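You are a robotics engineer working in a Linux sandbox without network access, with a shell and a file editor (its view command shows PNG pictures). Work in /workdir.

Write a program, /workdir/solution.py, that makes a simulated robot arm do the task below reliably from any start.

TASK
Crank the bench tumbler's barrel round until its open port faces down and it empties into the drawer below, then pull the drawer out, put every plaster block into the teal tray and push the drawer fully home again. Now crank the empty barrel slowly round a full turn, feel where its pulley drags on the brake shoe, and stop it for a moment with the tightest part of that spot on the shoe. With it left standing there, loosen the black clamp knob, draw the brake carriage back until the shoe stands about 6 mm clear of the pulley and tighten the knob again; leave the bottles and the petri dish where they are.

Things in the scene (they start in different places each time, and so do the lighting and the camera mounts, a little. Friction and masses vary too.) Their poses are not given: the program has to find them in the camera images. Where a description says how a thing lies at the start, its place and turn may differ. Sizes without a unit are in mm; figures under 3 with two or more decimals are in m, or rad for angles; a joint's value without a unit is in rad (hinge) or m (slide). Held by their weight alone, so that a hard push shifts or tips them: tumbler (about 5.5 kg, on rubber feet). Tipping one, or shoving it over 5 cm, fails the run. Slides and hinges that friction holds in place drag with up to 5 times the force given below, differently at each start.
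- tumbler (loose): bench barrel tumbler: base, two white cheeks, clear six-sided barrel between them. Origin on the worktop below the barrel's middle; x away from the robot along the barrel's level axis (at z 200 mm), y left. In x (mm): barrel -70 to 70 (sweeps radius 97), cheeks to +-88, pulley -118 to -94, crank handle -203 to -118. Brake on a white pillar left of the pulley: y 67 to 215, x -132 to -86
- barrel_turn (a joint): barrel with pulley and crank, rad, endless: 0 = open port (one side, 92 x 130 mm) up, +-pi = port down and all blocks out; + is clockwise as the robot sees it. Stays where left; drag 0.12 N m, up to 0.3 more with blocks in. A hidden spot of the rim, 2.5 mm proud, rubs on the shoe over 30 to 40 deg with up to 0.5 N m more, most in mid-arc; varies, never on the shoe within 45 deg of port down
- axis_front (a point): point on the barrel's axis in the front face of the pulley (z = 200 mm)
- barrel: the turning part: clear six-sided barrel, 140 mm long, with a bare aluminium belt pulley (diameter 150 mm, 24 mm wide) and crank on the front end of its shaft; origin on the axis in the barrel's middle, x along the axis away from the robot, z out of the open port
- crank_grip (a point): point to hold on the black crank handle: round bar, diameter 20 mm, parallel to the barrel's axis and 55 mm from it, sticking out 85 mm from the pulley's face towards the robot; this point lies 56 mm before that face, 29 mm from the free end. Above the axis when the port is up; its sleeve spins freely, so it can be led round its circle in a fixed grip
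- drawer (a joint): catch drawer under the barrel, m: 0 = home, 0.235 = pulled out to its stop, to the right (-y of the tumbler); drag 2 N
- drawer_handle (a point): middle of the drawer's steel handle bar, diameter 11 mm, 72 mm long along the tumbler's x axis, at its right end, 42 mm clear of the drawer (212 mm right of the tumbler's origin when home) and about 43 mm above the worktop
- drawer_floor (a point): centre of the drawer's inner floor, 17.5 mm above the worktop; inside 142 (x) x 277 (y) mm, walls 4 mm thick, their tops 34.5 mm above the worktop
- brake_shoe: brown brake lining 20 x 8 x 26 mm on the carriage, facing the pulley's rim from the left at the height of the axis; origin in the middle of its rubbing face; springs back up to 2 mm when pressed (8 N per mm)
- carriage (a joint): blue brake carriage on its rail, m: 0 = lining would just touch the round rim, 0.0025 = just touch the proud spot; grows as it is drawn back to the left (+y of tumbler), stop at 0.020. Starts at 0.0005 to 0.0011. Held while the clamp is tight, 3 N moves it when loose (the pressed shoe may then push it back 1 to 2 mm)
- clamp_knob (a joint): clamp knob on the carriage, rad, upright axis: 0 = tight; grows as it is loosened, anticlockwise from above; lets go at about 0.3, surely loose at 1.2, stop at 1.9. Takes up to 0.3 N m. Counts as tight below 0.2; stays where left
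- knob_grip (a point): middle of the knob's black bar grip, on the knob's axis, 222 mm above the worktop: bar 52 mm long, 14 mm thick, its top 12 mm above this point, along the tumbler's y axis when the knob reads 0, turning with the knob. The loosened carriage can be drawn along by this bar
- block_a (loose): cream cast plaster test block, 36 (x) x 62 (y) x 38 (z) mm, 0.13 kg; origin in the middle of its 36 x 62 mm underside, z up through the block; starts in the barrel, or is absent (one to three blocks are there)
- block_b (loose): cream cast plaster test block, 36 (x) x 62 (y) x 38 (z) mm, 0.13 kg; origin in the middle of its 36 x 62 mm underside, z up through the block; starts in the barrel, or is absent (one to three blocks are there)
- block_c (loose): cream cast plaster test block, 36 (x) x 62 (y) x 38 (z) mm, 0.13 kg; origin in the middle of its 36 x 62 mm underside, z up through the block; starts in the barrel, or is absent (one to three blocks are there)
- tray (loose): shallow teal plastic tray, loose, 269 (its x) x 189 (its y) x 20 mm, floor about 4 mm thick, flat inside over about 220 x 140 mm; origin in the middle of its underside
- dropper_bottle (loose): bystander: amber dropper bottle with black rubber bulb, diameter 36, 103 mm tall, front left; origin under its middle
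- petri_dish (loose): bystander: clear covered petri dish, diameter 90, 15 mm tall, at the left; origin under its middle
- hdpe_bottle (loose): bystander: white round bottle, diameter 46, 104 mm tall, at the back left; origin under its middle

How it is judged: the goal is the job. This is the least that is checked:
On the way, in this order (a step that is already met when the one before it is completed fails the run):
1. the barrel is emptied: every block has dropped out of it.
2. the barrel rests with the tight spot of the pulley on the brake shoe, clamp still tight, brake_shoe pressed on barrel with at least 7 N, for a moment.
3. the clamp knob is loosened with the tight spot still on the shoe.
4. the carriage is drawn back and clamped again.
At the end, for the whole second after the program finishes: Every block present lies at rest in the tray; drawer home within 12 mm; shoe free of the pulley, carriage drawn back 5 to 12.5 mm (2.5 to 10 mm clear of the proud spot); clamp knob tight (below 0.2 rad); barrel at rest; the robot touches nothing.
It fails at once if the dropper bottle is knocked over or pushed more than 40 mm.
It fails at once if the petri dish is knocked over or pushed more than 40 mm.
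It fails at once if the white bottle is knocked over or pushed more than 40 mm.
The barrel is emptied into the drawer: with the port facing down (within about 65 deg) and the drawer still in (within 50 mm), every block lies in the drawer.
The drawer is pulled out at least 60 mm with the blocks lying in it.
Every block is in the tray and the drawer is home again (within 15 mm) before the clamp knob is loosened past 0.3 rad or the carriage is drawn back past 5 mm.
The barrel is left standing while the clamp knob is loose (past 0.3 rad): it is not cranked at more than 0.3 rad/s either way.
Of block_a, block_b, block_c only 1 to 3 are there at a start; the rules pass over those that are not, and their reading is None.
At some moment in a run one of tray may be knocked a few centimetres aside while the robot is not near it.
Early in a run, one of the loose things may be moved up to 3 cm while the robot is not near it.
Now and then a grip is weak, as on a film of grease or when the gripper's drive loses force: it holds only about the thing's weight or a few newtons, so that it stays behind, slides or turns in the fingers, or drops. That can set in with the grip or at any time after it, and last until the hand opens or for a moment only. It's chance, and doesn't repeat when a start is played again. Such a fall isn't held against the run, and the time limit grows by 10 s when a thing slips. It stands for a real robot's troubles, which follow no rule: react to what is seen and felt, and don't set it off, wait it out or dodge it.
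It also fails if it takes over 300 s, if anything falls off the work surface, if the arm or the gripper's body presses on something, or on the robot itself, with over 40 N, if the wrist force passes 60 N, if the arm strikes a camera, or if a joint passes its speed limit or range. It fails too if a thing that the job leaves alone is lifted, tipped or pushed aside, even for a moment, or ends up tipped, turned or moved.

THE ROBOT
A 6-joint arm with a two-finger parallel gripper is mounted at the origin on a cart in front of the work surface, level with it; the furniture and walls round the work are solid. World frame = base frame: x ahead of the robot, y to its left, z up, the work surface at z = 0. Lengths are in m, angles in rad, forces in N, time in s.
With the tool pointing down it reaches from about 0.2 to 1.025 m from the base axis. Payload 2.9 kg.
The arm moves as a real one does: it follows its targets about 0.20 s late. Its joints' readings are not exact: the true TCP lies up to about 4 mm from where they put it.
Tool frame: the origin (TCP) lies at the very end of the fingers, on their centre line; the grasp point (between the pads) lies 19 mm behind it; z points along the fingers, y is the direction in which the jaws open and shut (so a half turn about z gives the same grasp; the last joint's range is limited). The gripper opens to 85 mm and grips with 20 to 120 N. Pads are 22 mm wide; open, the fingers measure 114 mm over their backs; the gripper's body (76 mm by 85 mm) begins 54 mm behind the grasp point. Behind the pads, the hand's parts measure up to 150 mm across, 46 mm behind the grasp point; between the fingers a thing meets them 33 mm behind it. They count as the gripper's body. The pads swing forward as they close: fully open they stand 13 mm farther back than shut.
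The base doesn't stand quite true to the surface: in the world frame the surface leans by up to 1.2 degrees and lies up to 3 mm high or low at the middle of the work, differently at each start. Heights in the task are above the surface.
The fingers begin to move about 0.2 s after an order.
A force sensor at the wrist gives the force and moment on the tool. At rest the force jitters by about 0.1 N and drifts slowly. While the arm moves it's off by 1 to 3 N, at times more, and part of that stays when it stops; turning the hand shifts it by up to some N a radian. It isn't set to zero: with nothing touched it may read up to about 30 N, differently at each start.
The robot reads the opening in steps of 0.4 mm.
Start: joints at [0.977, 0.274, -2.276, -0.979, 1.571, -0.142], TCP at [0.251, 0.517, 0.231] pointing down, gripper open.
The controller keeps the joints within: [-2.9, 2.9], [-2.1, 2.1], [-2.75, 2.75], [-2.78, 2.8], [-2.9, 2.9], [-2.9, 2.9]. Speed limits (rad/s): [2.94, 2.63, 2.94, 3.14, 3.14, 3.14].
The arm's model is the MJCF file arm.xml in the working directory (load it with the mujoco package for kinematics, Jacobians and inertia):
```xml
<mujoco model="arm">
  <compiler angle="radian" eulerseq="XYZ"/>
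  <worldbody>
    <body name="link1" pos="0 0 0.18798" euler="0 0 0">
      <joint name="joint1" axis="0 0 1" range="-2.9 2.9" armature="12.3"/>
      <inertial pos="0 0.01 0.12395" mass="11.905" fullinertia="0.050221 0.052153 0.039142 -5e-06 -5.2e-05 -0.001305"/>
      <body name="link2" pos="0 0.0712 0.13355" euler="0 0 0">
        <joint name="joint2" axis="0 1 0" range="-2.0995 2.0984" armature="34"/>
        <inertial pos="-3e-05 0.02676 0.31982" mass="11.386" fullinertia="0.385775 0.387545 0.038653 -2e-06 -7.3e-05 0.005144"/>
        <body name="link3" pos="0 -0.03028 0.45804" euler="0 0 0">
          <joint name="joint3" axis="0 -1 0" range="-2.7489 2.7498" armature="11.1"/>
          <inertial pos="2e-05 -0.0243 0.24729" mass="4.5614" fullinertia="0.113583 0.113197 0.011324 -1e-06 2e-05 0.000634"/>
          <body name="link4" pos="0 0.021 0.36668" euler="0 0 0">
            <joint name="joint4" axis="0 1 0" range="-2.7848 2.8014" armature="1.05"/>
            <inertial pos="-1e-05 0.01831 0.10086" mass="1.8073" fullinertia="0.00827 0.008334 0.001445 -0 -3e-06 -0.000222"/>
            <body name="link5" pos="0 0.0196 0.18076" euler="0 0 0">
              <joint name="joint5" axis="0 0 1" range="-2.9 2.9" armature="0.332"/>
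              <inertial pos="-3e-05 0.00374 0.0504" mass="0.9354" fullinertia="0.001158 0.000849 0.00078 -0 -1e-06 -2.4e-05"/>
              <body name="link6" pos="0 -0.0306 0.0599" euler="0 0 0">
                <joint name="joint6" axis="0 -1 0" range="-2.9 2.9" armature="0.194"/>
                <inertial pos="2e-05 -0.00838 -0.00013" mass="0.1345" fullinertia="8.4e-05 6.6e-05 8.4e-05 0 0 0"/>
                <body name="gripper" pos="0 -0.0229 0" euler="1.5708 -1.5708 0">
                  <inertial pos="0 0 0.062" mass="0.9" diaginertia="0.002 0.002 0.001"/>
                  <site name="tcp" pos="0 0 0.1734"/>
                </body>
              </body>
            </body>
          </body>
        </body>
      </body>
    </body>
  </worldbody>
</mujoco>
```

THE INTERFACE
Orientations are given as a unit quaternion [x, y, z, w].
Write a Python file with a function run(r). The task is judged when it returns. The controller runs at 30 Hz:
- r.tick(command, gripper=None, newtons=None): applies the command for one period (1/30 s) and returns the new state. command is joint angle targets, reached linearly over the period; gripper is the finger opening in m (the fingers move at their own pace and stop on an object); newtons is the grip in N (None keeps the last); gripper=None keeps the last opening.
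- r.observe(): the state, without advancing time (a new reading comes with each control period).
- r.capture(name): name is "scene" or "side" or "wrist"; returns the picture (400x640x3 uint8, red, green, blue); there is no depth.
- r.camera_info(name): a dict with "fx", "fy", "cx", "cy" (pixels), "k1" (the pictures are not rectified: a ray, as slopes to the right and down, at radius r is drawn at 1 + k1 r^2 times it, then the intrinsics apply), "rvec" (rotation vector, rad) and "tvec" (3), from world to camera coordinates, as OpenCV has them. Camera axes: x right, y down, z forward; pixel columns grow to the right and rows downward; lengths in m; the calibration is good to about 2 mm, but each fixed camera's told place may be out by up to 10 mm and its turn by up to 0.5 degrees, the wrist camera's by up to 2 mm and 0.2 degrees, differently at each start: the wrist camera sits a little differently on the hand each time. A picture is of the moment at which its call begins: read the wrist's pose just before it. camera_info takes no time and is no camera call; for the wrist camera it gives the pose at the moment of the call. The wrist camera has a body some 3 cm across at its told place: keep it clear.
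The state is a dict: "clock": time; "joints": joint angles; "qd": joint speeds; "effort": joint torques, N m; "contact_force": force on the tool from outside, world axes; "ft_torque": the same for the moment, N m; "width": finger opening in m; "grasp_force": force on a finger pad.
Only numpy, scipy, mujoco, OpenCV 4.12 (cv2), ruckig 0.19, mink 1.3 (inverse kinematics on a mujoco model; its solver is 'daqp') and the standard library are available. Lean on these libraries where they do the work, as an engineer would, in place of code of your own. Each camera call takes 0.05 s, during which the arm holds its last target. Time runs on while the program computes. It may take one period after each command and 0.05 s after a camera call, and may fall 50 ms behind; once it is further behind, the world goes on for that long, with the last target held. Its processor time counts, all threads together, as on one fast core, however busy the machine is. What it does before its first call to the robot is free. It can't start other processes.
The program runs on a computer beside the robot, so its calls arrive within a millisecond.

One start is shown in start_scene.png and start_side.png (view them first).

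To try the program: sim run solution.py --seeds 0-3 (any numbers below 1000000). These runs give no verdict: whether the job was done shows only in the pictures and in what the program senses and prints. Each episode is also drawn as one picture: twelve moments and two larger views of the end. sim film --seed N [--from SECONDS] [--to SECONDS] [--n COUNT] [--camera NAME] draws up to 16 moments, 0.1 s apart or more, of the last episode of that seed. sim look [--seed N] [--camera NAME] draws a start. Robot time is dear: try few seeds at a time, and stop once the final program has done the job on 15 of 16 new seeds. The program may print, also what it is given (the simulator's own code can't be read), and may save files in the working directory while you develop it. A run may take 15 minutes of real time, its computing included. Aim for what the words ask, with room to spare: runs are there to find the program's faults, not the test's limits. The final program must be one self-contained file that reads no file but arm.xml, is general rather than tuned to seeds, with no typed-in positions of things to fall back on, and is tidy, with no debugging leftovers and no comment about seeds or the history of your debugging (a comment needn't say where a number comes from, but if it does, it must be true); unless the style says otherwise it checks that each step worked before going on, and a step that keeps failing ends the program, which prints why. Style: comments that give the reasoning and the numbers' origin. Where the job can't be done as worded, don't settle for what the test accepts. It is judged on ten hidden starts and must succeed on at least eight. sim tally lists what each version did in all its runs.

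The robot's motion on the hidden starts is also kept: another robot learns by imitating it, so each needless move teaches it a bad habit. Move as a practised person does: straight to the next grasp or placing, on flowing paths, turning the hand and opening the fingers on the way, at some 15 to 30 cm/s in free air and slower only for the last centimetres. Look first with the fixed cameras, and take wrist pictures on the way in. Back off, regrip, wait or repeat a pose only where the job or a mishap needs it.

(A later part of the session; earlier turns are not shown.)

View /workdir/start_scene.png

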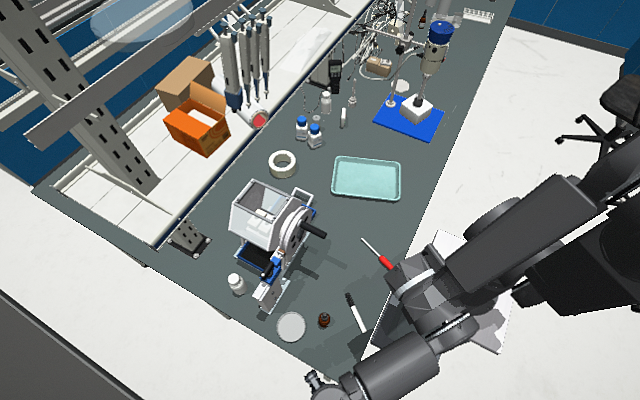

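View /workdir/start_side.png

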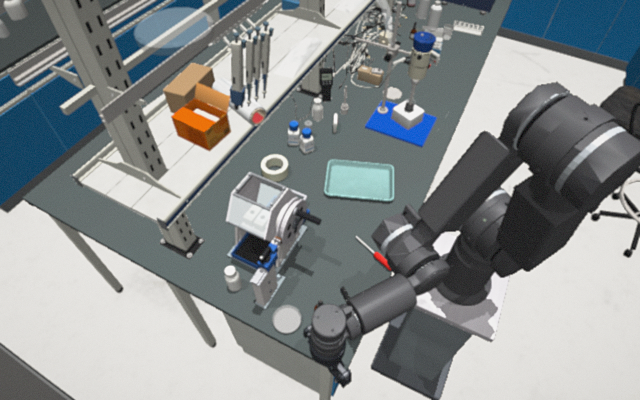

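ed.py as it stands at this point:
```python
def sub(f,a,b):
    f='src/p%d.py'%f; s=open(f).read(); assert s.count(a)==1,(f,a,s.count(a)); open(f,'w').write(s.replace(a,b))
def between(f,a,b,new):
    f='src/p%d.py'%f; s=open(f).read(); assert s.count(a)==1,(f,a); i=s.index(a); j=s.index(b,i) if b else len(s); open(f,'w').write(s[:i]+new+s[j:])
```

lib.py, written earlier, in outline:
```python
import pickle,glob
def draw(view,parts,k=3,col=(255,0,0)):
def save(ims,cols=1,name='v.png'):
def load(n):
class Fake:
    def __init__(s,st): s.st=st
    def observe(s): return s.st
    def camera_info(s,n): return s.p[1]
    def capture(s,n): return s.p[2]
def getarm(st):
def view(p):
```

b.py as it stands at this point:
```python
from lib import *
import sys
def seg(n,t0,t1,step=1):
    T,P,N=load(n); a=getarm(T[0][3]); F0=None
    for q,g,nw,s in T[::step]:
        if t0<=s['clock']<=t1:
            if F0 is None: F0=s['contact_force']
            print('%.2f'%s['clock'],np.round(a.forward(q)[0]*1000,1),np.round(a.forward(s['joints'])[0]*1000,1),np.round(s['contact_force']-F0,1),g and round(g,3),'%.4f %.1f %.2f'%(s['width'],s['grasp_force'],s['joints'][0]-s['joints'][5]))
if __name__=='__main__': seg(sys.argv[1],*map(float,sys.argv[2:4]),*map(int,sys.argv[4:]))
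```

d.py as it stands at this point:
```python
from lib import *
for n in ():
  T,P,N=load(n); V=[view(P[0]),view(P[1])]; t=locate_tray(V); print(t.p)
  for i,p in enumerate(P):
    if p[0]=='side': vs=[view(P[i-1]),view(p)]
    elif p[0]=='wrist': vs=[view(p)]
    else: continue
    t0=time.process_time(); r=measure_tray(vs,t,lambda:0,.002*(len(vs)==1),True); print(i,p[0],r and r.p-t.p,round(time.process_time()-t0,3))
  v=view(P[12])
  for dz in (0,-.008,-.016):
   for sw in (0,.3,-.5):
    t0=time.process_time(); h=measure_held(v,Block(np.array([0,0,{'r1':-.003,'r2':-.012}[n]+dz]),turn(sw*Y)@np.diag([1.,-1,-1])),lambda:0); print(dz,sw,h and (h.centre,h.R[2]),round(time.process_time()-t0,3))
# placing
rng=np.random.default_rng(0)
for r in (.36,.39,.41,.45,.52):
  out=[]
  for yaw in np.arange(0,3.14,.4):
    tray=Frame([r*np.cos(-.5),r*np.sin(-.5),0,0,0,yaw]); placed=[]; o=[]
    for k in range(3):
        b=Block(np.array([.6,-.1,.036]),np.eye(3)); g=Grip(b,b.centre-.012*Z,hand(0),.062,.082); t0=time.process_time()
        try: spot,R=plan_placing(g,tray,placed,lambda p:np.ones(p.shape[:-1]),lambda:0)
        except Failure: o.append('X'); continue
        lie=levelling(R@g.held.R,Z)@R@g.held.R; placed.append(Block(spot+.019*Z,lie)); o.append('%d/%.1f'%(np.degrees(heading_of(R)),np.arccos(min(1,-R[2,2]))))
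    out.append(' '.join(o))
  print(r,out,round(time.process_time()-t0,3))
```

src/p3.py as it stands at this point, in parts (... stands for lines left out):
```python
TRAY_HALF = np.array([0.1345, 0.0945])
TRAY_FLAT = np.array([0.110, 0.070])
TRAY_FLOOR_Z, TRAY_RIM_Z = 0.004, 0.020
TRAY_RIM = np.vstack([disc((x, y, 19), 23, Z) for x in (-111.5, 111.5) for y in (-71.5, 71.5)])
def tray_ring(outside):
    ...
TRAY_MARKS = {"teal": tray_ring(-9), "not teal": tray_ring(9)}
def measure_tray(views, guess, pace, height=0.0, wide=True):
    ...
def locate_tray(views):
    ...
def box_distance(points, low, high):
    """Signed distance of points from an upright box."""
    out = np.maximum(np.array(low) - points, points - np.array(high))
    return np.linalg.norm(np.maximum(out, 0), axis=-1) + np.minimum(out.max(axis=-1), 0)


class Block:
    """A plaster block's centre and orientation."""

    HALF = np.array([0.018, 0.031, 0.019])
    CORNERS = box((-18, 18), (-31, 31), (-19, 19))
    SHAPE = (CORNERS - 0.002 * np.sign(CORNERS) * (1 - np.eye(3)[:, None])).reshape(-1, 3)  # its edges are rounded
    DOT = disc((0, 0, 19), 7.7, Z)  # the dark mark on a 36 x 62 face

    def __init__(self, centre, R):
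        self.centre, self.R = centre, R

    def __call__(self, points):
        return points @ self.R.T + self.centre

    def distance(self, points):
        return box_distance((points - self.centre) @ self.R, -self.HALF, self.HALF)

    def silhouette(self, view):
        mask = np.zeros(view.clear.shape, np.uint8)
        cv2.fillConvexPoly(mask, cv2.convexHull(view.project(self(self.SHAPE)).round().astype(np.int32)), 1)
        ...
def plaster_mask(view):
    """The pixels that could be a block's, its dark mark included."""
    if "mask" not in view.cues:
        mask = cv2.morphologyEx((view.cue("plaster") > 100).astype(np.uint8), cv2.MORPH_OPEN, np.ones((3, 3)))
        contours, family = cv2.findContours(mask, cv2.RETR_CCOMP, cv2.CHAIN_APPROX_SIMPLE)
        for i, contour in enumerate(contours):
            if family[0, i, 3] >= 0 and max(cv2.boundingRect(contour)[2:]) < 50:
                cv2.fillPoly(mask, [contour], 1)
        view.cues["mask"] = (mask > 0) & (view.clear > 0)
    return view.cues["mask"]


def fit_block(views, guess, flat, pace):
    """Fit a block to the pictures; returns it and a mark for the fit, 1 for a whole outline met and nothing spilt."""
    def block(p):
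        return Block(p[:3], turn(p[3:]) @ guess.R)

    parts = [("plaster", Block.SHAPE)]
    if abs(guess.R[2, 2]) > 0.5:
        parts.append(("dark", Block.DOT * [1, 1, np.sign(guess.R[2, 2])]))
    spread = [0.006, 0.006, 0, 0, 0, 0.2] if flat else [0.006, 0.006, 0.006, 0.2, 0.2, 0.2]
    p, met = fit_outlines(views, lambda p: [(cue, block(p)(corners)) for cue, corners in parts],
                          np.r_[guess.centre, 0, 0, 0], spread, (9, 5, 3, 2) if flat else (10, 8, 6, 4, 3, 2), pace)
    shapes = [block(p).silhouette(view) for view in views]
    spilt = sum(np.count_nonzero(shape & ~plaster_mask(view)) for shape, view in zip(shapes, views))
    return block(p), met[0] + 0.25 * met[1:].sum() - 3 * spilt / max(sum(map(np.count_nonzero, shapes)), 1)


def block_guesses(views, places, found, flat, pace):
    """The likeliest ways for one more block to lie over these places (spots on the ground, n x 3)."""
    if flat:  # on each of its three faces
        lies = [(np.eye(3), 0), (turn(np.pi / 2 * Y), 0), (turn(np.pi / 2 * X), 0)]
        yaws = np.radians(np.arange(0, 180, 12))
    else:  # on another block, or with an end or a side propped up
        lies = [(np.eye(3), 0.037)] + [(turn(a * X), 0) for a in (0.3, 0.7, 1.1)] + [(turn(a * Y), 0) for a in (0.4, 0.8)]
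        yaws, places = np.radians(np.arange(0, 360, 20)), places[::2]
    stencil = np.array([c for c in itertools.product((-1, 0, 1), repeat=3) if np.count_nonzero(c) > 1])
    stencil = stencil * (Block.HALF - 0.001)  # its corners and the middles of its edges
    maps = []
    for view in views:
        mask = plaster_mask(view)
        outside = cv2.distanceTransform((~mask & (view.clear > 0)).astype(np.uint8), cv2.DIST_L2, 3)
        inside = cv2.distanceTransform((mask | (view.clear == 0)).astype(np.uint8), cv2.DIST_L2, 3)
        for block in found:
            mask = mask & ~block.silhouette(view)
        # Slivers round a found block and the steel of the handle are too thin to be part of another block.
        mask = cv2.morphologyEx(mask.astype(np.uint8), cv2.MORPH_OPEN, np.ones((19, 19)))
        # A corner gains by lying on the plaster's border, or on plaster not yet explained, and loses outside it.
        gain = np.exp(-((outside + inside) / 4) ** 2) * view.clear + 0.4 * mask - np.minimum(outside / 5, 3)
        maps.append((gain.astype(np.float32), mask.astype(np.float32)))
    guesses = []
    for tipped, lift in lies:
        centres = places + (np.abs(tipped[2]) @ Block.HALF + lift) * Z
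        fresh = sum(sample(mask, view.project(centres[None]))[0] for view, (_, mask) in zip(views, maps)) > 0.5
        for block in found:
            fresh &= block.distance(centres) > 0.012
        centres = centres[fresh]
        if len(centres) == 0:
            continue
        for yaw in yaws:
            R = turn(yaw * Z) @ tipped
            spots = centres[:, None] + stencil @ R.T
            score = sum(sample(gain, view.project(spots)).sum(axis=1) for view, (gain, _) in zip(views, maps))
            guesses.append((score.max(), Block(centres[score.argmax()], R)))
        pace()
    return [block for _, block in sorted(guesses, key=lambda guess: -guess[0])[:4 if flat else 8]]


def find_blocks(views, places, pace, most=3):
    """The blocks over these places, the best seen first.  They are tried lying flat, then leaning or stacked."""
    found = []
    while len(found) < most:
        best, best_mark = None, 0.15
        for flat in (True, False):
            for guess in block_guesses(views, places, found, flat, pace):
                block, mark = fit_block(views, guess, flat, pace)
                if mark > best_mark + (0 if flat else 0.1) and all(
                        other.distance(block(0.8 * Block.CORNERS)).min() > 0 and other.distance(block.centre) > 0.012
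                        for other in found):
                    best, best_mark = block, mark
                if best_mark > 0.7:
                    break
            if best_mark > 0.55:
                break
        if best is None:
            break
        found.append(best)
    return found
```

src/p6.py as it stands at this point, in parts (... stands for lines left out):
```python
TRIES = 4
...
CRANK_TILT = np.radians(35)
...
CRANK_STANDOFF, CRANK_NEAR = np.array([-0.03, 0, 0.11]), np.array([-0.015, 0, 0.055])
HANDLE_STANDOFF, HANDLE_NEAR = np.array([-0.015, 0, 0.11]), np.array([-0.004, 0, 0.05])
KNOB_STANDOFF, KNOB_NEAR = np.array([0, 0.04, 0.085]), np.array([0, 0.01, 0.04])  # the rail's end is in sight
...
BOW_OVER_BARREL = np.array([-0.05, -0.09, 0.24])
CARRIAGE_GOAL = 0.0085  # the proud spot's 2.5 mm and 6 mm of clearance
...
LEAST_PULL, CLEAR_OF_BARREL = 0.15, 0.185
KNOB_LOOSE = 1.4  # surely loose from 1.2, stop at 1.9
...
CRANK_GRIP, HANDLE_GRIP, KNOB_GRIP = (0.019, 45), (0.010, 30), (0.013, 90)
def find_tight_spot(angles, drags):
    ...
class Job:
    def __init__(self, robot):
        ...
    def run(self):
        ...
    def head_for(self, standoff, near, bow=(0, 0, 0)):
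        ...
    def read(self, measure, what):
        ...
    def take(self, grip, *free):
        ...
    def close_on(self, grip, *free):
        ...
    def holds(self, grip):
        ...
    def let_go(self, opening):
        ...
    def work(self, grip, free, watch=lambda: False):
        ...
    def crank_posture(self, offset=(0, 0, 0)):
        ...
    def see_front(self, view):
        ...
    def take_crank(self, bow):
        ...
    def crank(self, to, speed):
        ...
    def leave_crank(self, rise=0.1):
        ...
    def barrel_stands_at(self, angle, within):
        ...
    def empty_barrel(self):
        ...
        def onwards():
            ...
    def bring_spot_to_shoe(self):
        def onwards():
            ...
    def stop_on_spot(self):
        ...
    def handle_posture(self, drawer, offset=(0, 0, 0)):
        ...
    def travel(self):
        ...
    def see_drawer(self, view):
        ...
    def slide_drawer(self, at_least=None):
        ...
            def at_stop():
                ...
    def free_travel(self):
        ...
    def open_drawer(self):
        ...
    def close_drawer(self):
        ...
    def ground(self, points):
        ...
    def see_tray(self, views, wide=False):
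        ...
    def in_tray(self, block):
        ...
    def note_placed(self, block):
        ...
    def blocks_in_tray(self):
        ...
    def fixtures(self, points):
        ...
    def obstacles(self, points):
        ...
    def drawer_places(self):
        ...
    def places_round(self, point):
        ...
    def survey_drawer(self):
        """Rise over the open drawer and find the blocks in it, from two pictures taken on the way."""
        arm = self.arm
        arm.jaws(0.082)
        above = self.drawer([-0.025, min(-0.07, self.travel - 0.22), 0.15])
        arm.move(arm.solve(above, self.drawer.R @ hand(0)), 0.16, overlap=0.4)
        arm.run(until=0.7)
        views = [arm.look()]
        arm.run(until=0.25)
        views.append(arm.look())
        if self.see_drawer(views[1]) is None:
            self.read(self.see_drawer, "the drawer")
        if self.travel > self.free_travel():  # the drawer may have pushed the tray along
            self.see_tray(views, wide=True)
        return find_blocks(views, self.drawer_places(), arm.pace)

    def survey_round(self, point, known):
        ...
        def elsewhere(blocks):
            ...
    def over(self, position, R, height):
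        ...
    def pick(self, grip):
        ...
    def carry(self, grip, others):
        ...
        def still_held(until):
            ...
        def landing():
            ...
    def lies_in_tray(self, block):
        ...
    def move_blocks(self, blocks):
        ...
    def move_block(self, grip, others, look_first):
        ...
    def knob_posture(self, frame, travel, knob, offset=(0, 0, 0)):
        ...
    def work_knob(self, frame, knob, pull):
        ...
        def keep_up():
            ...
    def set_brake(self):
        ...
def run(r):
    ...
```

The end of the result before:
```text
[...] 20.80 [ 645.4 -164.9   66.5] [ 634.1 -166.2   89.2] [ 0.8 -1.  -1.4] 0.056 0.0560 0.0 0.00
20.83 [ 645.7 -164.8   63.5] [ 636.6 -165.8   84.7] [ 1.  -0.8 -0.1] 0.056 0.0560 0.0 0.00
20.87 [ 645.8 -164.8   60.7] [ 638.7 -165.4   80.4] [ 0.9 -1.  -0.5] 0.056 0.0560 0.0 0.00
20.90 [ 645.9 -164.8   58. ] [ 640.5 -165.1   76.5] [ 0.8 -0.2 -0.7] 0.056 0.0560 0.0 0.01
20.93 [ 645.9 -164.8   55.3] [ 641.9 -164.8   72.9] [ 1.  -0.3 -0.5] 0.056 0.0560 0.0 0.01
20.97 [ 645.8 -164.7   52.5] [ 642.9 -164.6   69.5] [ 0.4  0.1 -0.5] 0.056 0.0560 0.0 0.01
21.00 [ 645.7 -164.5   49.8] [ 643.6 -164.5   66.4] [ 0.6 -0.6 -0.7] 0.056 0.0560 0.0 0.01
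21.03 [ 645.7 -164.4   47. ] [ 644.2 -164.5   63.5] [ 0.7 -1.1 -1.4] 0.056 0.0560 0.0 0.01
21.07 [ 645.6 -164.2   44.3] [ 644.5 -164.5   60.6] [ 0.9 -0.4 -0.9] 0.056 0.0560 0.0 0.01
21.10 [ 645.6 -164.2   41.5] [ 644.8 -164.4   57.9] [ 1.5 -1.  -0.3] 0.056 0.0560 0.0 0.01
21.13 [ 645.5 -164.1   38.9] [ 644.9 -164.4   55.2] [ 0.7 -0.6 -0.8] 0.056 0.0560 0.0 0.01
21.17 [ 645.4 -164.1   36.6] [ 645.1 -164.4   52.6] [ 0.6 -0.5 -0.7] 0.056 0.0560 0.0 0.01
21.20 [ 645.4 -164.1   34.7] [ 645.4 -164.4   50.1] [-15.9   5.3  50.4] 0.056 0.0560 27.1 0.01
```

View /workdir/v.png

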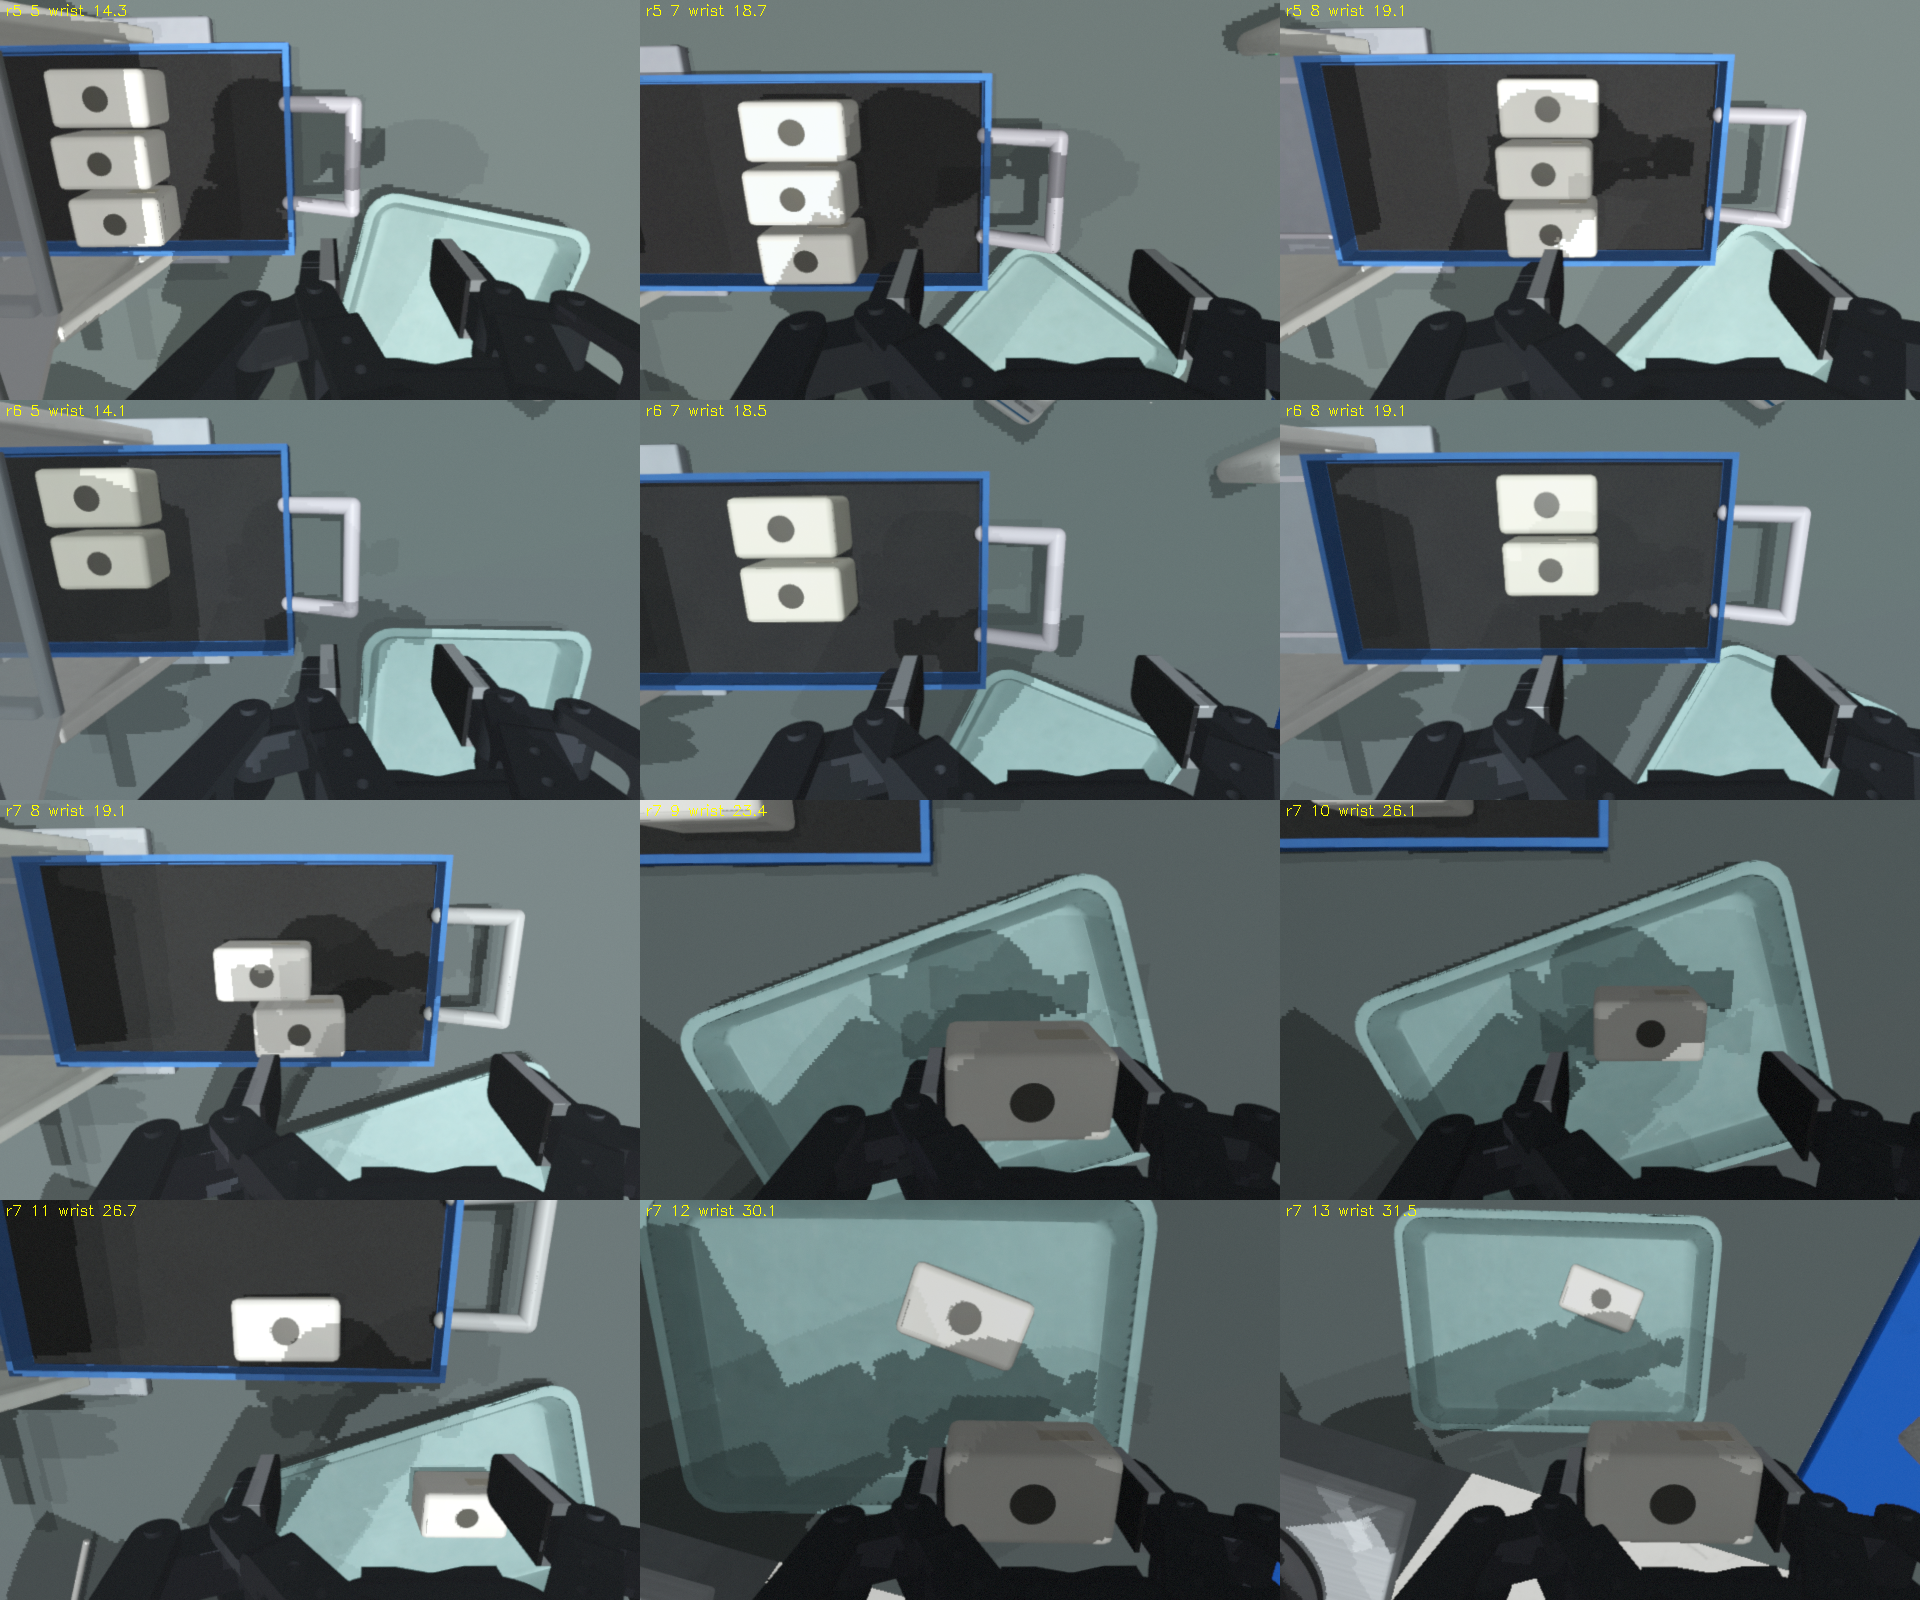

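```bash
cd /workdir && python3 - <<'E'
from ed import *
between(3,'def fit_block(',None,'''def fit_block(views, guess, flat, pace):
    """Fit a block to the pictures; returns it and a mark for the fit.

    The mark is the share of its outline that met an edge, plus a half for its dot, less what spills off the plaster.
    """
    def block(p):
        return Block(p[:3], turn(p[3:]) @ guess.R)

    parts = [("plaster", Block.SHAPE)]
    if abs(guess.R[2, 2]) > 0.5:
        parts.append(("dark", Block.DOT * [1, 1, np.sign(guess.R[2, 2])]))
    spread = [0.006, 0.006, 0.001, 0, 0, 0.2] if flat else [0.006, 0.006, 0.006, 0.2, 0.2, 0.2]
    p, met = fit_outlines(views, lambda p: [(cue, block(p)(corners)) for cue, corners in parts],
                          np.r_[guess.centre, 0, 0, 0], spread, (9, 5, 3, 2) if flat else (10, 8, 6, 4, 3, 2), pace)
    shapes = [block(p).silhouette(view) for view in views]
    spilt = sum(np.count_nonzero(shape & ~plaster_mask(view)) for shape, view in zip(shapes, views))
    return block(p), met[0] + 0.5 * met[1:].sum() - 3 * spilt / max(sum(map(np.count_nonzero, shapes)), 1)


def loose_plaster(view, blocks):
    """The plaster that these blocks do not explain, less slivers round them and such thin things as the handle."""
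    mask = plaster_mask(view)
    for block in blocks:
        mask = mask & ~block.silhouette(view)
    return cv2.morphologyEx(mask.astype(np.uint8), cv2.MORPH_OPEN, np.ones((15, 15))).astype(np.float32)


def block_guesses(views, places, found, flat, pace):
    """The likeliest distinct ways for more blocks to lie over these places (spots on the ground, n x 3)."""
    if flat:  # on each of its three faces
        lies = [(np.eye(3), 0), (turn(np.pi / 2 * Y), 0), (turn(np.pi / 2 * X), 0)]
        yaws = np.radians(np.arange(0, 180, 12))
    else:  # on another block, or with an end or a side propped up
        lies = [(np.eye(3), 0.037), (turn(np.pi / 2 * Y), 0.037)]
        lies += [(turn(a * X), 0) for a in (0.3, 0.7, 1.1)] + [(turn(a * Y), 0) for a in (0.4, 0.8, 1.2)]
        yaws, places = np.radians(np.arange(0, 360, 20)), places[::2]
    stencil = np.array([c for c in itertools.product((-1, 0, 1), repeat=3) if np.count_nonzero(c) > 1])
    stencil = stencil * (Block.HALF - 0.001)  # its corners and the middles of its edges
    stencil = np.vstack([stencil, box((0,), (0,), (19,)), disc((0, 0, 19), 12.5, Z, 6)])  # its dot, and round it
    maps = []
    for view in views:
        mask, loose = plaster_mask(view), loose_plaster(view, found)
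        outside = cv2.distanceTransform((~mask & (view.clear > 0)).astype(np.uint8), cv2.DIST_L2, 3)
        inside = cv2.distanceTransform((mask | (view.clear == 0)).astype(np.uint8), cv2.DIST_L2, 3)
        # A corner gains by lying on the plaster's border, or on plaster not yet explained, and loses outside it.
        gain = np.exp(-((outside + inside) / 4) ** 2) * view.clear + 0.4 * loose - np.minimum(outside / 5, 3)
        maps.append((loose, gain.astype(np.float32), cv2.GaussianBlur(view.cue("bright"), (0, 0), 2) + 1))
        pace()
    guesses = []
    for tipped, lift in lies:
        centres = places + (np.abs(tipped[2]) @ Block.HALF + lift) * Z
        fresh = sum(sample(m[0], view.project(centres[None]))[0] for view, m in zip(views, maps)) > 0.5
        for block in found:
            fresh &= block.distance(centres) > 0.012
        centres = centres[fresh]
        for yaw in yaws if len(centres) else []:
            R, score = turn(yaw * Z) @ tipped, 0
            for view, (_, gain, grey) in zip(views, maps):
                pixels = view.project(centres[:, None] + stencil @ R.T)
                dot = sample(grey, pixels[:, -7:])
                darker = 1 - dot[:, 0] / np.maximum(np.sort(dot[:, 1:])[:, 1], 1)
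                score = score + sample(gain, pixels[:, :-7]).sum(axis=1) + 25 * np.clip(darker, 0, 0.25) * (R[2, 2] > 0.5)
            for _ in range(3):
                best = score.argmax()
                guesses.append((score[best], Block(centres[best], R)))
                score[np.linalg.norm(centres - centres[best], axis=1) < 0.025] = -np.inf
            pace()
    distinct = []
    for score, block in sorted(guesses, key=lambda guess: -guess[0]):
        if score > 0 and len(distinct) < 10 and all(
                block.distance(other(Block.CORNERS)).max() > 0.008 for other in distinct):
            distinct.append(block)
    return distinct


def find_blocks(views, places, pace):
    """The one to three blocks that together best explain the plaster over these places, and whether they do so fully.

    Blocks that touch share one outline, in which a wrong pose can also find edges; so they are chosen as a set.
    They are tried lying flat first, then leaning or stacked.
    """
    plaster = np.array([plaster_mask(view)[::3, ::3] for view in views])
    pool, chosen, best = [], (), 0

    def explained():
        blocks = [pool[i][0] for i in chosen]
        loose = sum(sample(loose_plaster(view, blocks), view.project(places[None] + 0.03 * Z)).sum() for view in views)
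        return loose < 3 and all(pool[i][1] > 0.6 for i in chosen)

    for flat in (True, False, True, False):
        if explained():
            break
        for guess in block_guesses(views, places, [pool[i][0] for i in chosen if pool[i][1] > 0.9], flat, pace):
            block, mark = fit_block(views, guess, flat, pace)
            if mark < 0.25:
                continue
            apart = {i for i, (other, *_) in enumerate(pool) if other.distance(block(Block.CORE)).min() > 0
                     and block.distance(other(Block.CORE)).min() > 0}
            pool.append((block, mark, np.array([block.silhouette(view)[::3, ::3] for view in views]), apart))
            pairs = [(i, j) for j in apart for i in apart & pool[j][3]]
            for others in [(), *zip(apart), *pairs]:
                group = (*others, len(pool) - 1)
                union = np.any([pool[i][2] for i in group], axis=0)
                # In units of a block's area in the pictures; a block must earn its place, and a flat one is likelier.
                area = sum((369 / 3 / view.depth(block.centre)) ** 2 * 0.003 for view in views)
                worth = ((np.count_nonzero(union & plaster) - 2 * np.count_nonzero(union & ~plaster)) / area
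                         + sum(pool[i][1] - 0.8 - 0.1 * (not pool[i][0].flat) for i in group))
                if worth > best:
                    chosen, best = group, worth
            if explained():
                break
    return [pool[i][0] for i in chosen], explained()
''')
sub(3,'''                area = sum((369 / 3 / view.depth(block.centre)) ** 2 * 0.003 for view in views)
''','''                area = max(np.count_nonzero(pool[0][2]), 1)
''')
sub(3,'''    DOT = disc((0, 0, 19), 7.7, Z)  # the dark mark on a 36 x 62 face
''','''    CORE = box((-14, 0, 14), (-27, -13, 0, 13, 27), (-15, 0, 15))  # no other block can reach in as far as this
    DOT = disc((0, 0, 19), 7.7, Z)  # the dark dot on each 36 x 62 face
''')
sub(3,'''    def distance(self, points):''','''    @property
    def flat(self):
        return np.abs(self.R[2]).max() > 0.995

    def distance(self, points):''')
sub(3,'its dark mark included','its dot included')
E
cat > tb.py <<'E'
from lib import *
import sys
SETS={'r1':(8,9),'r2':(8,9),'r4':(7,8),'r5':(7,8),'r6':(7,8),'r7':(7,8)}
def setup(n,idx):
    T,P,N=load(n); F=locate_tumbler([view(P[0]),view(P[1])]); F,_=measure_front(view(P[2]),F,True,lambda:0); F,_=measure_front(view(P[3]),F,True,lambda:0)
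    H=measure_drawer(view(P[5]),F,0,lambda:0); D=measure_drawer(view(P[idx[-1]]),H,.17,lambda:0)
    j=Job.__new__(Job); j.drawer=D; j.home=H; return j,P
if __name__=='__main__':
  ims=[]
  for n,idx in SETS.items():
    j,P=setup(n,idx); vs=[view(P[i]) for i in idx]; t0=time.process_time(); B,ok=find_blocks(vs,j.drawer_places(),lambda:0); dt=time.process_time()-t0
    print(n,ok,round(dt,2),[(j.drawer.local(b.centre),round(fit_block(vs,b,True,lambda:0)[1],2)) for b in B])
    im=draw(vs[1],[(0,b(Block.SHAPE)) for b in B],1); im[...,2][plaster_mask(vs[1])]=0; ims.append(im)
  save(ims,3)
E
python3 tb.py
```

View /workdir/v.png

```text
r1 True 0.09 [(array([ 0.0004, -0.0461,  0.0346]), np.float64(1.01))]
r2 True 0.09 [(array([ 0.0404, -0.0627,  0.0358]), np.float64(1.05))]
r4 True 0.08 [(array([ 0.0393, -0.083 ,  0.0353]), np.float64(1.27))]
r5 True 0.77 [(array([ 0.0009, -0.0444,  0.035 ]), np.float64(0.75)), (array([ 0.0415, -0.0488,  0.0346]), np.float64(0.92)), (array([-0.0407, -0.0476,  0.0355]), np.float64(0.62))]
r6 True 0.14 [(array([ 0.0429, -0.045 ,  0.0355]), np.float64(1.14)), (array([ 0.0018, -0.0456,  0.0354]), np.float64(1.04))]
r7 True 0.16 [(array([-0.0004, -0.0442,  0.0348]), np.float64(1.05)), (array([-0.0412, -0.0679,  0.0352]), np.float64(1.01))]
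```

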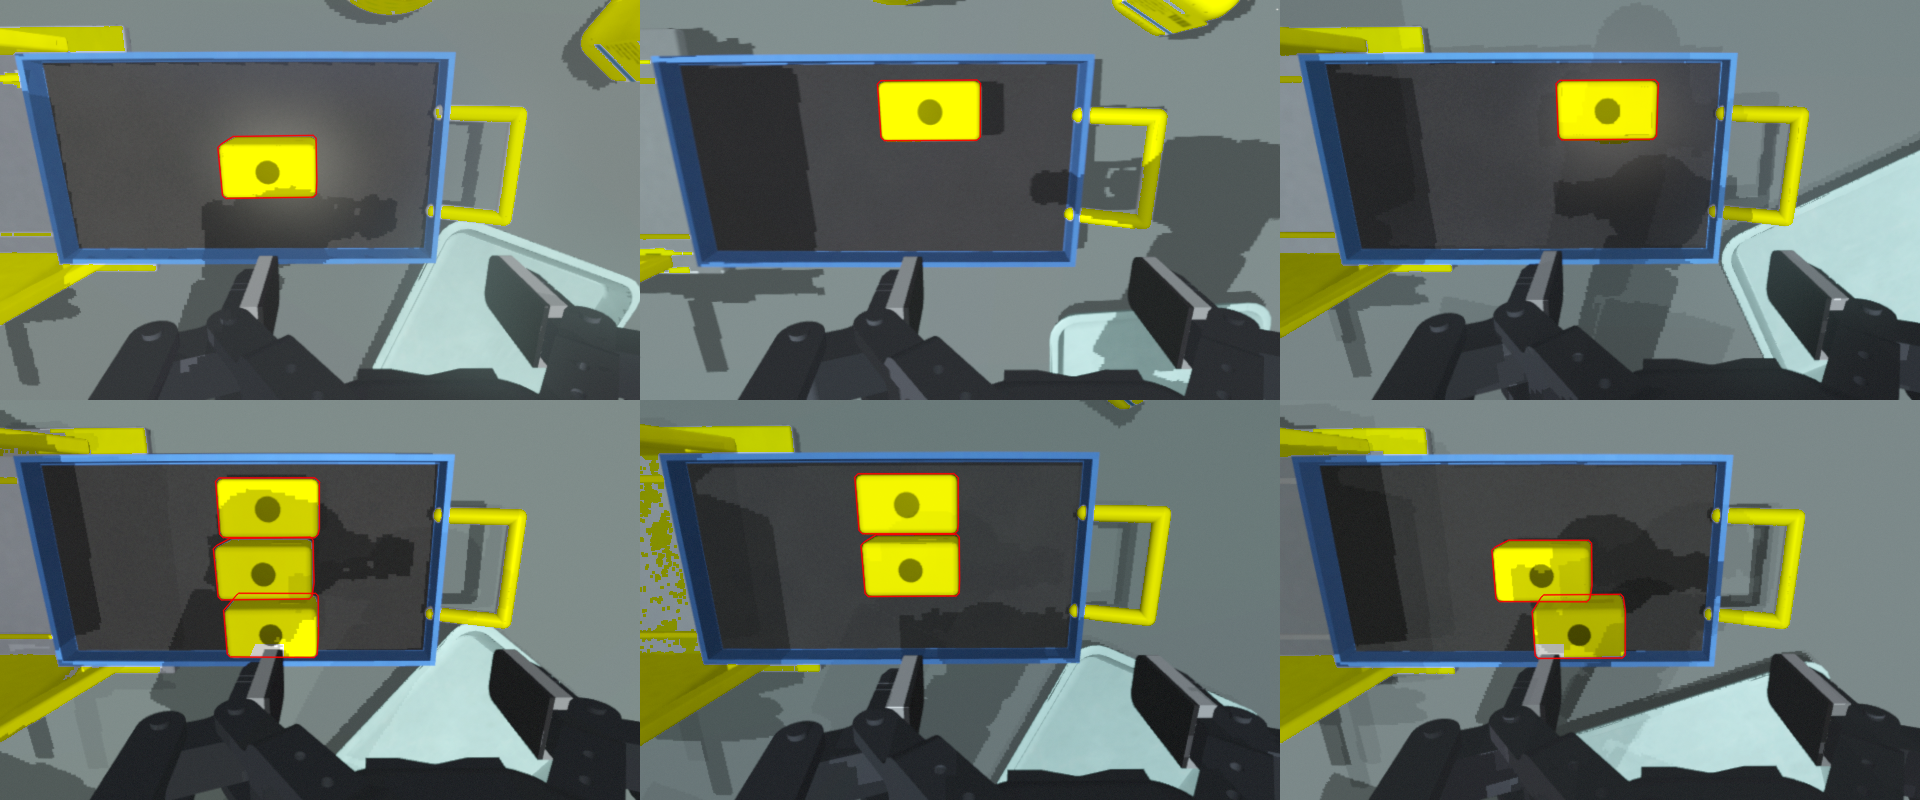

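```bash
cd /workdir && python3 - <<'E'
from ed import *
sub(3,'''        mask = cv2.morphologyEx((view.cue("plaster") > 100).astype(np.uint8), cv2.MORPH_OPEN, np.ones((3, 3)))
''','''        mask = (view.cue("plaster") > 100) | (view.clear == 0)
        mask = cv2.morphologyEx(mask.astype(np.uint8), cv2.MORPH_OPEN, np.ones((3, 3)))
''')
sub(3,'pool[i][1] > 0.6 for i in chosen)','pool[i][1] > 0.5 for i in chosen)')
sub(6,'self.drawer([-0.025, min(','self.drawer([-0.04, min(')
E
python3 tb.py; python3 b.py r4 23.1 24.7 2; python3 b.py r7 24.2 25.6 2;python3 b.py r7 33.4 34.5 2; python3 b.py r7 21.3 22.3 1 | cut -c1-6,60-
cat > d.py <<'E'
from lib import *
T,P,N=load('r7'); t=locate_tray([view(P[0]),view(P[1])]); t=measure_tray([view(P[13])],t,lambda:0,.002); print(t.p)
for i in (9,10,11,12,13):
    v=view(P[i]); p,met=fit_outlines([v], lambda p: [("teal", Frame(p)(TRAY_RIM))], t.p,[0.01, 0.01, .002, 0, 0, 0.05], (20, 12, 7, 4, 2)); print(i,p-t.p,met)
    for o in (-5,8): 
        px=v.project(Frame(p)(np.array([tray_ring(o)])/1000)); print(sample(v.cue('teal')*v.clear,px).astype(int))
E
python3 d.py
```

```text
r1 True 0.09 [(array([ 0.0004, -0.0461,  0.0346]), np.float64(1.01))]
r2 True 0.08 [(array([ 0.0404, -0.0627,  0.0358]), np.float64(1.05))]
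r4 True 0.08 [(array([ 0.0393, -0.083 ,  0.0353]), np.float64(1.27))]
r5 True 0.74 [(array([ 0.0009, -0.0444,  0.035 ]), np.float64(0.75)), (array([ 0.0415, -0.0488,  0.0346]), np.float64(0.92)), (array([-0.0407, -0.0476,  0.0355]), np.float64(0.62))]
r6 True 0.15 [(array([ 0.0429, -0.045 ,  0.0355]), np.float64(1.14)), (array([ 0.0018, -0.0456,  0.0354]), np.float64(1.04))]
r7 True 0.15 [(array([-0.0004, -0.0442,  0.0348]), np.float64(1.05)), (array([-0.0412, -0.0679,  0.0352]), np.float64(1.01))]
23.12 [ 493.8 -264.5   57.7] [ 495.1 -261.4   72.7] [0. 0. 0.] 0.0 0.0618 24.4 -0.05
23.18 [ 493.7 -264.9   52.9] [ 493.2 -261.7   65. ] [ 0.7  1.1 -0.3] 0.0 0.0618 24.4 -0.05
23.25 [ 492.8 -264.2   48.2] [ 492.1 -261.7   59.2] [0.6 0.7 0.3] 0.0 0.0618 24.4 -0.05
23.32 [ 492.4 -263.9   43.3] [ 491.5 -261.7   54.7] [1.1 0.3 0.3] 0.0 0.0618 24.4 -0.05
23.38 [ 492.  -263.5   38.2] [ 491.3 -261.8   50.6] [0.6 0.3 0.1] 0.0 0.0618 24.4 -0.05
23.45 [ 491.7 -263.3   33.3] [ 491.6 -262.3   46.6] [1.  0.6 0.6] 0.0 0.0618 24.4 -0.05
23.52 [ 491.7 -263.4   28.8] [ 492.  -262.8   42.4] [1.  0.4 0.5] 0.0 0.0618 24.4 -0.05
23.58 [ 491.8 -263.5   25.2] [ 492.  -263.    37.7] [0.9 0.5 0. ] 0.0 0.0618 24.4 -0.05
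23.65 [ 491.9 -263.5   22.7] [ 491.8 -263.    33. ] [0.6 0.3 0. ] 0.0 0.0618 24.4 -0.05
23.72 [ 491.9 -263.5   21.5] [ 491.6 -263.    28.5] [1.1 0.3 0.4] 0.0 0.0618 24.4 -0.05
23.78 [ 491.8 -263.4   20.2] [ 491.4 -263.    24.9] [1.1 0.2 0.1] 0.0 0.0618 24.4 -0.05
23.85 [ 491.6 -263.3   18.8] [ 491.4 -263.1   22.5] [1.  0.6 0.4] 0.0 0.0618 24.4 -0.05
23.92 [ 491.5 -263.3   17.6] [ 491.5 -263.2   21.2] [0.8 0.3 0.2] 0.0 0.0618 24.4 -0.05
23.98 [ 491.5 -263.3   16.6] [ 491.7 -263.3   20.2] [0.5 0.5 0.3] 0.0 0.0618 24.4 -0.05
24.05 [ 491.6 -263.3   15.6] [ 491.8 -263.4   19.3] [1.1 0.6 0.5] 0.0 0.0618 24.4 -0.05
24.12 [ 491.6 -263.3   14.8] [ 491.8 -263.4   18.2] [0.9 0.3 0.4] 0.0 0.0618 24.4 -0.05
24.18 [ 488.7 -261.4   21.6] [ 492.1 -263.6   17.6] [-7.6  6.2 27.7] 0.076 0.0618 27.8 -0.05
24.25 [ 488.8 -261.6   21.1] [ 492.3 -263.8   17.4] [-5.1  3.2 28.3] 0.076 0.0618 28.2 -0.05
24.32 [ 489.  -261.8   20.7] [ 492.3 -263.8   17.4] [-5.2  3.2 28.4] 0.076 0.0618 28.2 -0.05
24.38 [ 488.8 -261.6   21.1] [ 492.2 -263.7   17.3] [0.7 0.6 2.1] 0.076 0.0650 0.0 -0.05
24.45 [ 489.2 -261.8   20.8] [ 491.9 -263.5   17.3] [0.9 0.6 1.5] 0.076 0.0743 0.0 -0.05
24.52 [ 491.7 -262.8   19.8] [ 491.5 -263.2   17.8] [0.8 0.7 1.3] 0.076 0.0760 0.0 -0.05
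24.58 [ 492.3 -261.2   23. ] [ 491.2 -263.    18.7] [0.6 0.9 1.6] 0.076 0.0760 0.0 -0.05
24.65 [ 493.2 -259.7   29.8] [ 491.2 -263.    19.2] [1.1 0.8 1.6] 0.076 0.0760 0.0 -0.05
24.26 [ 430.1 -280.7   22.1] [ 427.4 -280.4   25.2] [0. 0. 0.] 0.0 0.0618 24.3 -0.03
24.32 [ 429.1 -279.7   20.6] [ 427.6 -279.4   23.2] [ 0.1 -0.4 -0. ] 0.0 0.0618 24.3 -0.03
24.39 [ 428.5 -279.1   19.1] [ 427.7 -278.9   21.9] [ 0.  -0.7 -0.4] 0.0 0.0618 24.3 -0.03
24.46 [ 428.2 -278.8   17.9] [ 427.7 -278.6   21. ] [-0.2 -1.  -0.2] 0.0 0.0618 24.3 -0.03
24.52 [ 428.1 -278.7   16.9] [ 427.6 -278.4   20.1] [-0. -1. -0.] 0.0 0.0618 24.3 -0.03
24.59 [ 427.9 -278.5   16. ] [ 427.3 -278.1   19. ] [-0.1 -0.4 -0.3] 0.0 0.0618 24.3 -0.03
24.66 [ 427.7 -278.4   15. ] [ 427.  -277.7   17.9] [-0.1 -0.7  0.3] 0.0 0.0618 24.3 -0.03
24.73 [ 427.6 -278.2   14. ] [ 426.7 -277.5   16.7] [-0.1 -0.8 -0. ] 0.0 0.0618 24.3 -0.03
24.79 [ 427.3 -278.    12.9] [ 426.9 -277.6   15.7] [ 0.3 -0.7  0.1] 0.0 0.0618 24.3 -0.03
24.86 [ 427.1 -277.9   11.9] [ 427.2 -277.9   14.8] [ 0.3 -0.5  0.3] 0.0 0.0618 24.3 -0.03
24.93 [ 427.2 -277.9   10.9] [ 427.3 -277.9   13.8] [ 0.6 -0.6  0.1] 0.0 0.0618 24.3 -0.03
24.99 [ 427.3 -277.9   10.5] [ 427.2 -277.9   12.8] [ 0.2 -0.7  0.2] 0.0 0.0618 24.3 -0.03
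25.06 [ 427.2 -277.9   10.5] [ 427.1 -277.8   11.8] [-0.4 -0.7 -0.1] 0.0 0.0618 24.3 -0.03
25.12 [ 427.2 -277.8   10.5] [ 427.  -277.7   11. ] [-0.1 -0.5 -0.1] 0.0 0.0618 24.3 -0.03
25.19 [ 427.2 -277.8   10.3] [ 427.  -277.7   10.5] [0.3 0.1 1.5] 0.076 0.0618 24.3 -0.03
25.26 [ 427.1 -277.8   10.3] [ 427.1 -277.8   10.5] [-0.3  0.8  2.4] 0.076 0.0618 24.4 -0.03
25.32 [ 427.1 -277.8   10.3] [ 427.1 -277.8   10.5] [-0.5  0.6  2. ] 0.076 0.0618 24.3 -0.03
25.39 [ 427.1 -277.8   10.3] [ 427.1 -277.8   10.5] [ 0.1 -0.5  1.6] 0.076 0.0696 0.0 -0.03
25.46 [ 424.4 -275.5   13.1] [ 427.1 -277.8   10.5] [ 0.1 -0.3  1.4] 0.076 0.0757 0.0 -0.03
25.52 [ 424.4 -276.6   14.4] [ 427.1 -277.8   10.5] [ 0.2 -0.4  1.7] 0.076 0.0760 0.0 -0.03
25.59 [ 423.9 -279.1   18.8] [ 427.1 -277.8   10.5] [ 0.2 -0.5  1.6] 0.076 0.0760 0.0 -0.03
33.44 [ 375.1 -320.4   13.8] [ 374.9 -320.2   18.6] [0. 0. 0.] 0.0 0.0618 24.2 0.34
33.51 [ 375.1 -320.3   12.4] [ 374.8 -320.    16. ] [ 0.1 -0.1  0.2] 0.0 0.0618 24.2 0.34
33.58 [ 374.9 -320.2   11.1] [ 374.8 -320.1   14.5] [0.1 0.  0.2] 0.0 0.0618 24.2 0.34
33.64 [ 374.9 -320.2   10. ] [ 374.9 -320.3   13.6] [-0.5 -0.   0.4] 0.0 0.0618 24.2 0.34
33.71 [ 374.9 -320.2    9.1] [ 375.1 -320.4   12.7] [-0.3 -0.   0.5] 0.0 0.0618 24.2 0.34
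33.77 [ 375.  -320.2    8.2] [ 375.1 -320.5   11.7] [-0.2  0.1  0.8] 0.0 0.0618 24.2 0.34
33.84 [ 375.  -320.3    7.4] [ 375.1 -320.4   10.6] [-0.3  0.2  0.8] 0.0 0.0618 24.2 0.34
33.91 [ 375.  -320.4    6.5] [ 375.1 -320.4    9.4] [-0.2 -0.   0.6] 0.0 0.0618 24.2 0.34
33.98 [ 375.  -320.3    5.4] [ 375.  -320.4    8.4] [-0.4  0.2  0.4] 0.0 0.0618 24.2 0.34
34.04 [ 375.  -320.3    4.4] [ 375.2 -320.5    7.6] [ 0.2  7.6 18.2] 0.0 0.0618 25.2 0.34
34.11 [ 374.1 -317.1   11.1] [ 375.3 -320.6    7. ] [ 1.8  1.4 15.5] 0.076 0.0618 21.6 0.34
34.17 [ 374.5 -318.    10.4] [ 375.3 -320.7    6.8] [ 4.3 -1.2 15.7] 0.076 0.0618 21.4 0.34
34.24 [ 374.4 -317.1   11.1] [ 375.3 -320.7    6.9] [1.4 0.2 9.6] 0.076 0.0618 22.0 0.34
34.31 [ 374.4 -317.    11.5] [ 375.2 -320.6    7. ] [-0.1 -0.1  1.4] 0.076 0.0700 0.0 0.34
34.38 [ 374.9 -320.1    9.3] [ 374.9 -320.2    7.4] [-0.3  0.   1.4] 0.076 0.0757 0.0 0.34
34.44 [ 373.1 -321.9   10.9] [ 374.7 -320.     8.4] [-0.1  0.3  1.7] 0.076 0.0760 0.0 0.34
21.31 0.] 0.0 0.0821 0.0 -0.03
21.34 0.   0.3] 0.0 0.0821 0.0 -0.03
21.38 0.   0.4] 0.0 0.0821 0.0 -0.03
21.41 0.3  0.7] 0.0 0.0821 0.0 -0.03
21.44 0.2  0.7] 0.0 0.0821 0.0 -0.03
21.48 0.2  0.7] 0.0 0.0785 0.0 -0.03
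21.51 0.1  0.8] 0.0 0.0743 0.0 -0.03
21.54 0.   0.7] 0.0 0.0696 0.0 -0.03
21.57 0.2  0.7] 0.0 0.0650 0.0 -0.03
21.61 0.8 11.6] 0.0 0.0618 21.9 -0.03
21.64 0.4  7.7] 0.0 0.0618 22.5 -0.03
21.68 0.1  8.9] 0.0 0.0618 22.7 -0.03
21.71 0.   8.9] 0.0 0.0618 22.7 -0.03
21.74 0.1  8.9] 0.0 0.0618 22.7 -0.03
21.77 0.   8.9] 0.0 0.0618 22.7 -0.03
21.81 0.   9. ] 0.0 0.0618 22.7 -0.03
21.84 0.   8.8] 0.0 0.0618 22.7 -0.03
21.88 0.1  8.9] 0.0 0.0618 22.7 -0.03
21.91 0.4  5.6] 0.0 0.0618 22.6 -0.03
21.94 0.  -1.1] 0.0 0.0618 24.2 -0.03
21.98 0.  -1.4] 0.0 0.0618 24.2 -0.03
22.01 0.1 -1.6] 0.0 0.0618 24.2 -0.03
22.04 0.6 -1.5] 0.0 0.0618 24.3 -0.03
22.07 0.1 -1.6] 0.0 0.0618 24.3 -0.03
22.11 0.5 -1.1] 0.0 0.0618 24.3 -0.03
22.14 0.1 -1.3] 0.0 0.0618 24.3 -0.03
22.18 0.1 -1.1] 0.0 0.0618 24.3 -0.03
22.21 0.5 -0.2] 0.0 0.0618 24.3 -0.03
22.24 0.3 -0.2] 0.0 0.0618 24.3 -0.03
22.27 0.5 -0.7] 0.0 0.0618 24.3 -0.03
[ 0.4027 -0.2481 -0.0019  0.      0.      1.8914]
9 [-0.0133 -0.0037  0.0006  0.      0.     -0.0005] [0.8696]
[[32 30 32  0 32 21 23  0 31 32 32 29 33  0  0  0  0  0]]
[[ 9  9  8  0  5  6  5  0  9 10 11 11 10  0  0  0  0  0]]
10 [-0.0136 -0.0036  0.0005  0.      0.     -0.0008] [0.883]
[[31 31 32  0 30 20  0  0 31 30 31 27 31  0  0  0  0  0]]
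[[9 9 9 0 5 4 2 0 9 9 8 8 8 0 0 0 0 0]]
11 [-0.0142 -0.0034  0.0001  0.      0.      0.0057] [0.9245]
[[33  0  0  0  0  0  0  0 33 32 31 19  0  0  0  0  0  0]]
[[11 12  0  0  0  0  0  0  7  6  5  8  0  0  0  0  0  0]]
12 [-0.0128 -0.0039 -0.      0.      0.     -0.0034] [0.5588]
[[32 31 29  0 23 21 21 19  0  0  0  0  0  1  0  0 14 17]]
[[8 8 9 0 0 0 4 4 0 0 0 0 0 0 0 0 0 4]]
13 [-0.0127 -0.0043 -0.0003  0.      0.     -0.0028] [0.74]
[[32 32 31 30 32 32 32 21 32 31 30 30 32  0  0 28 29 24]]
[[10  9  9 10  9  9  8  8  8  8  4  0  0  2  0  7  7  7]]
```

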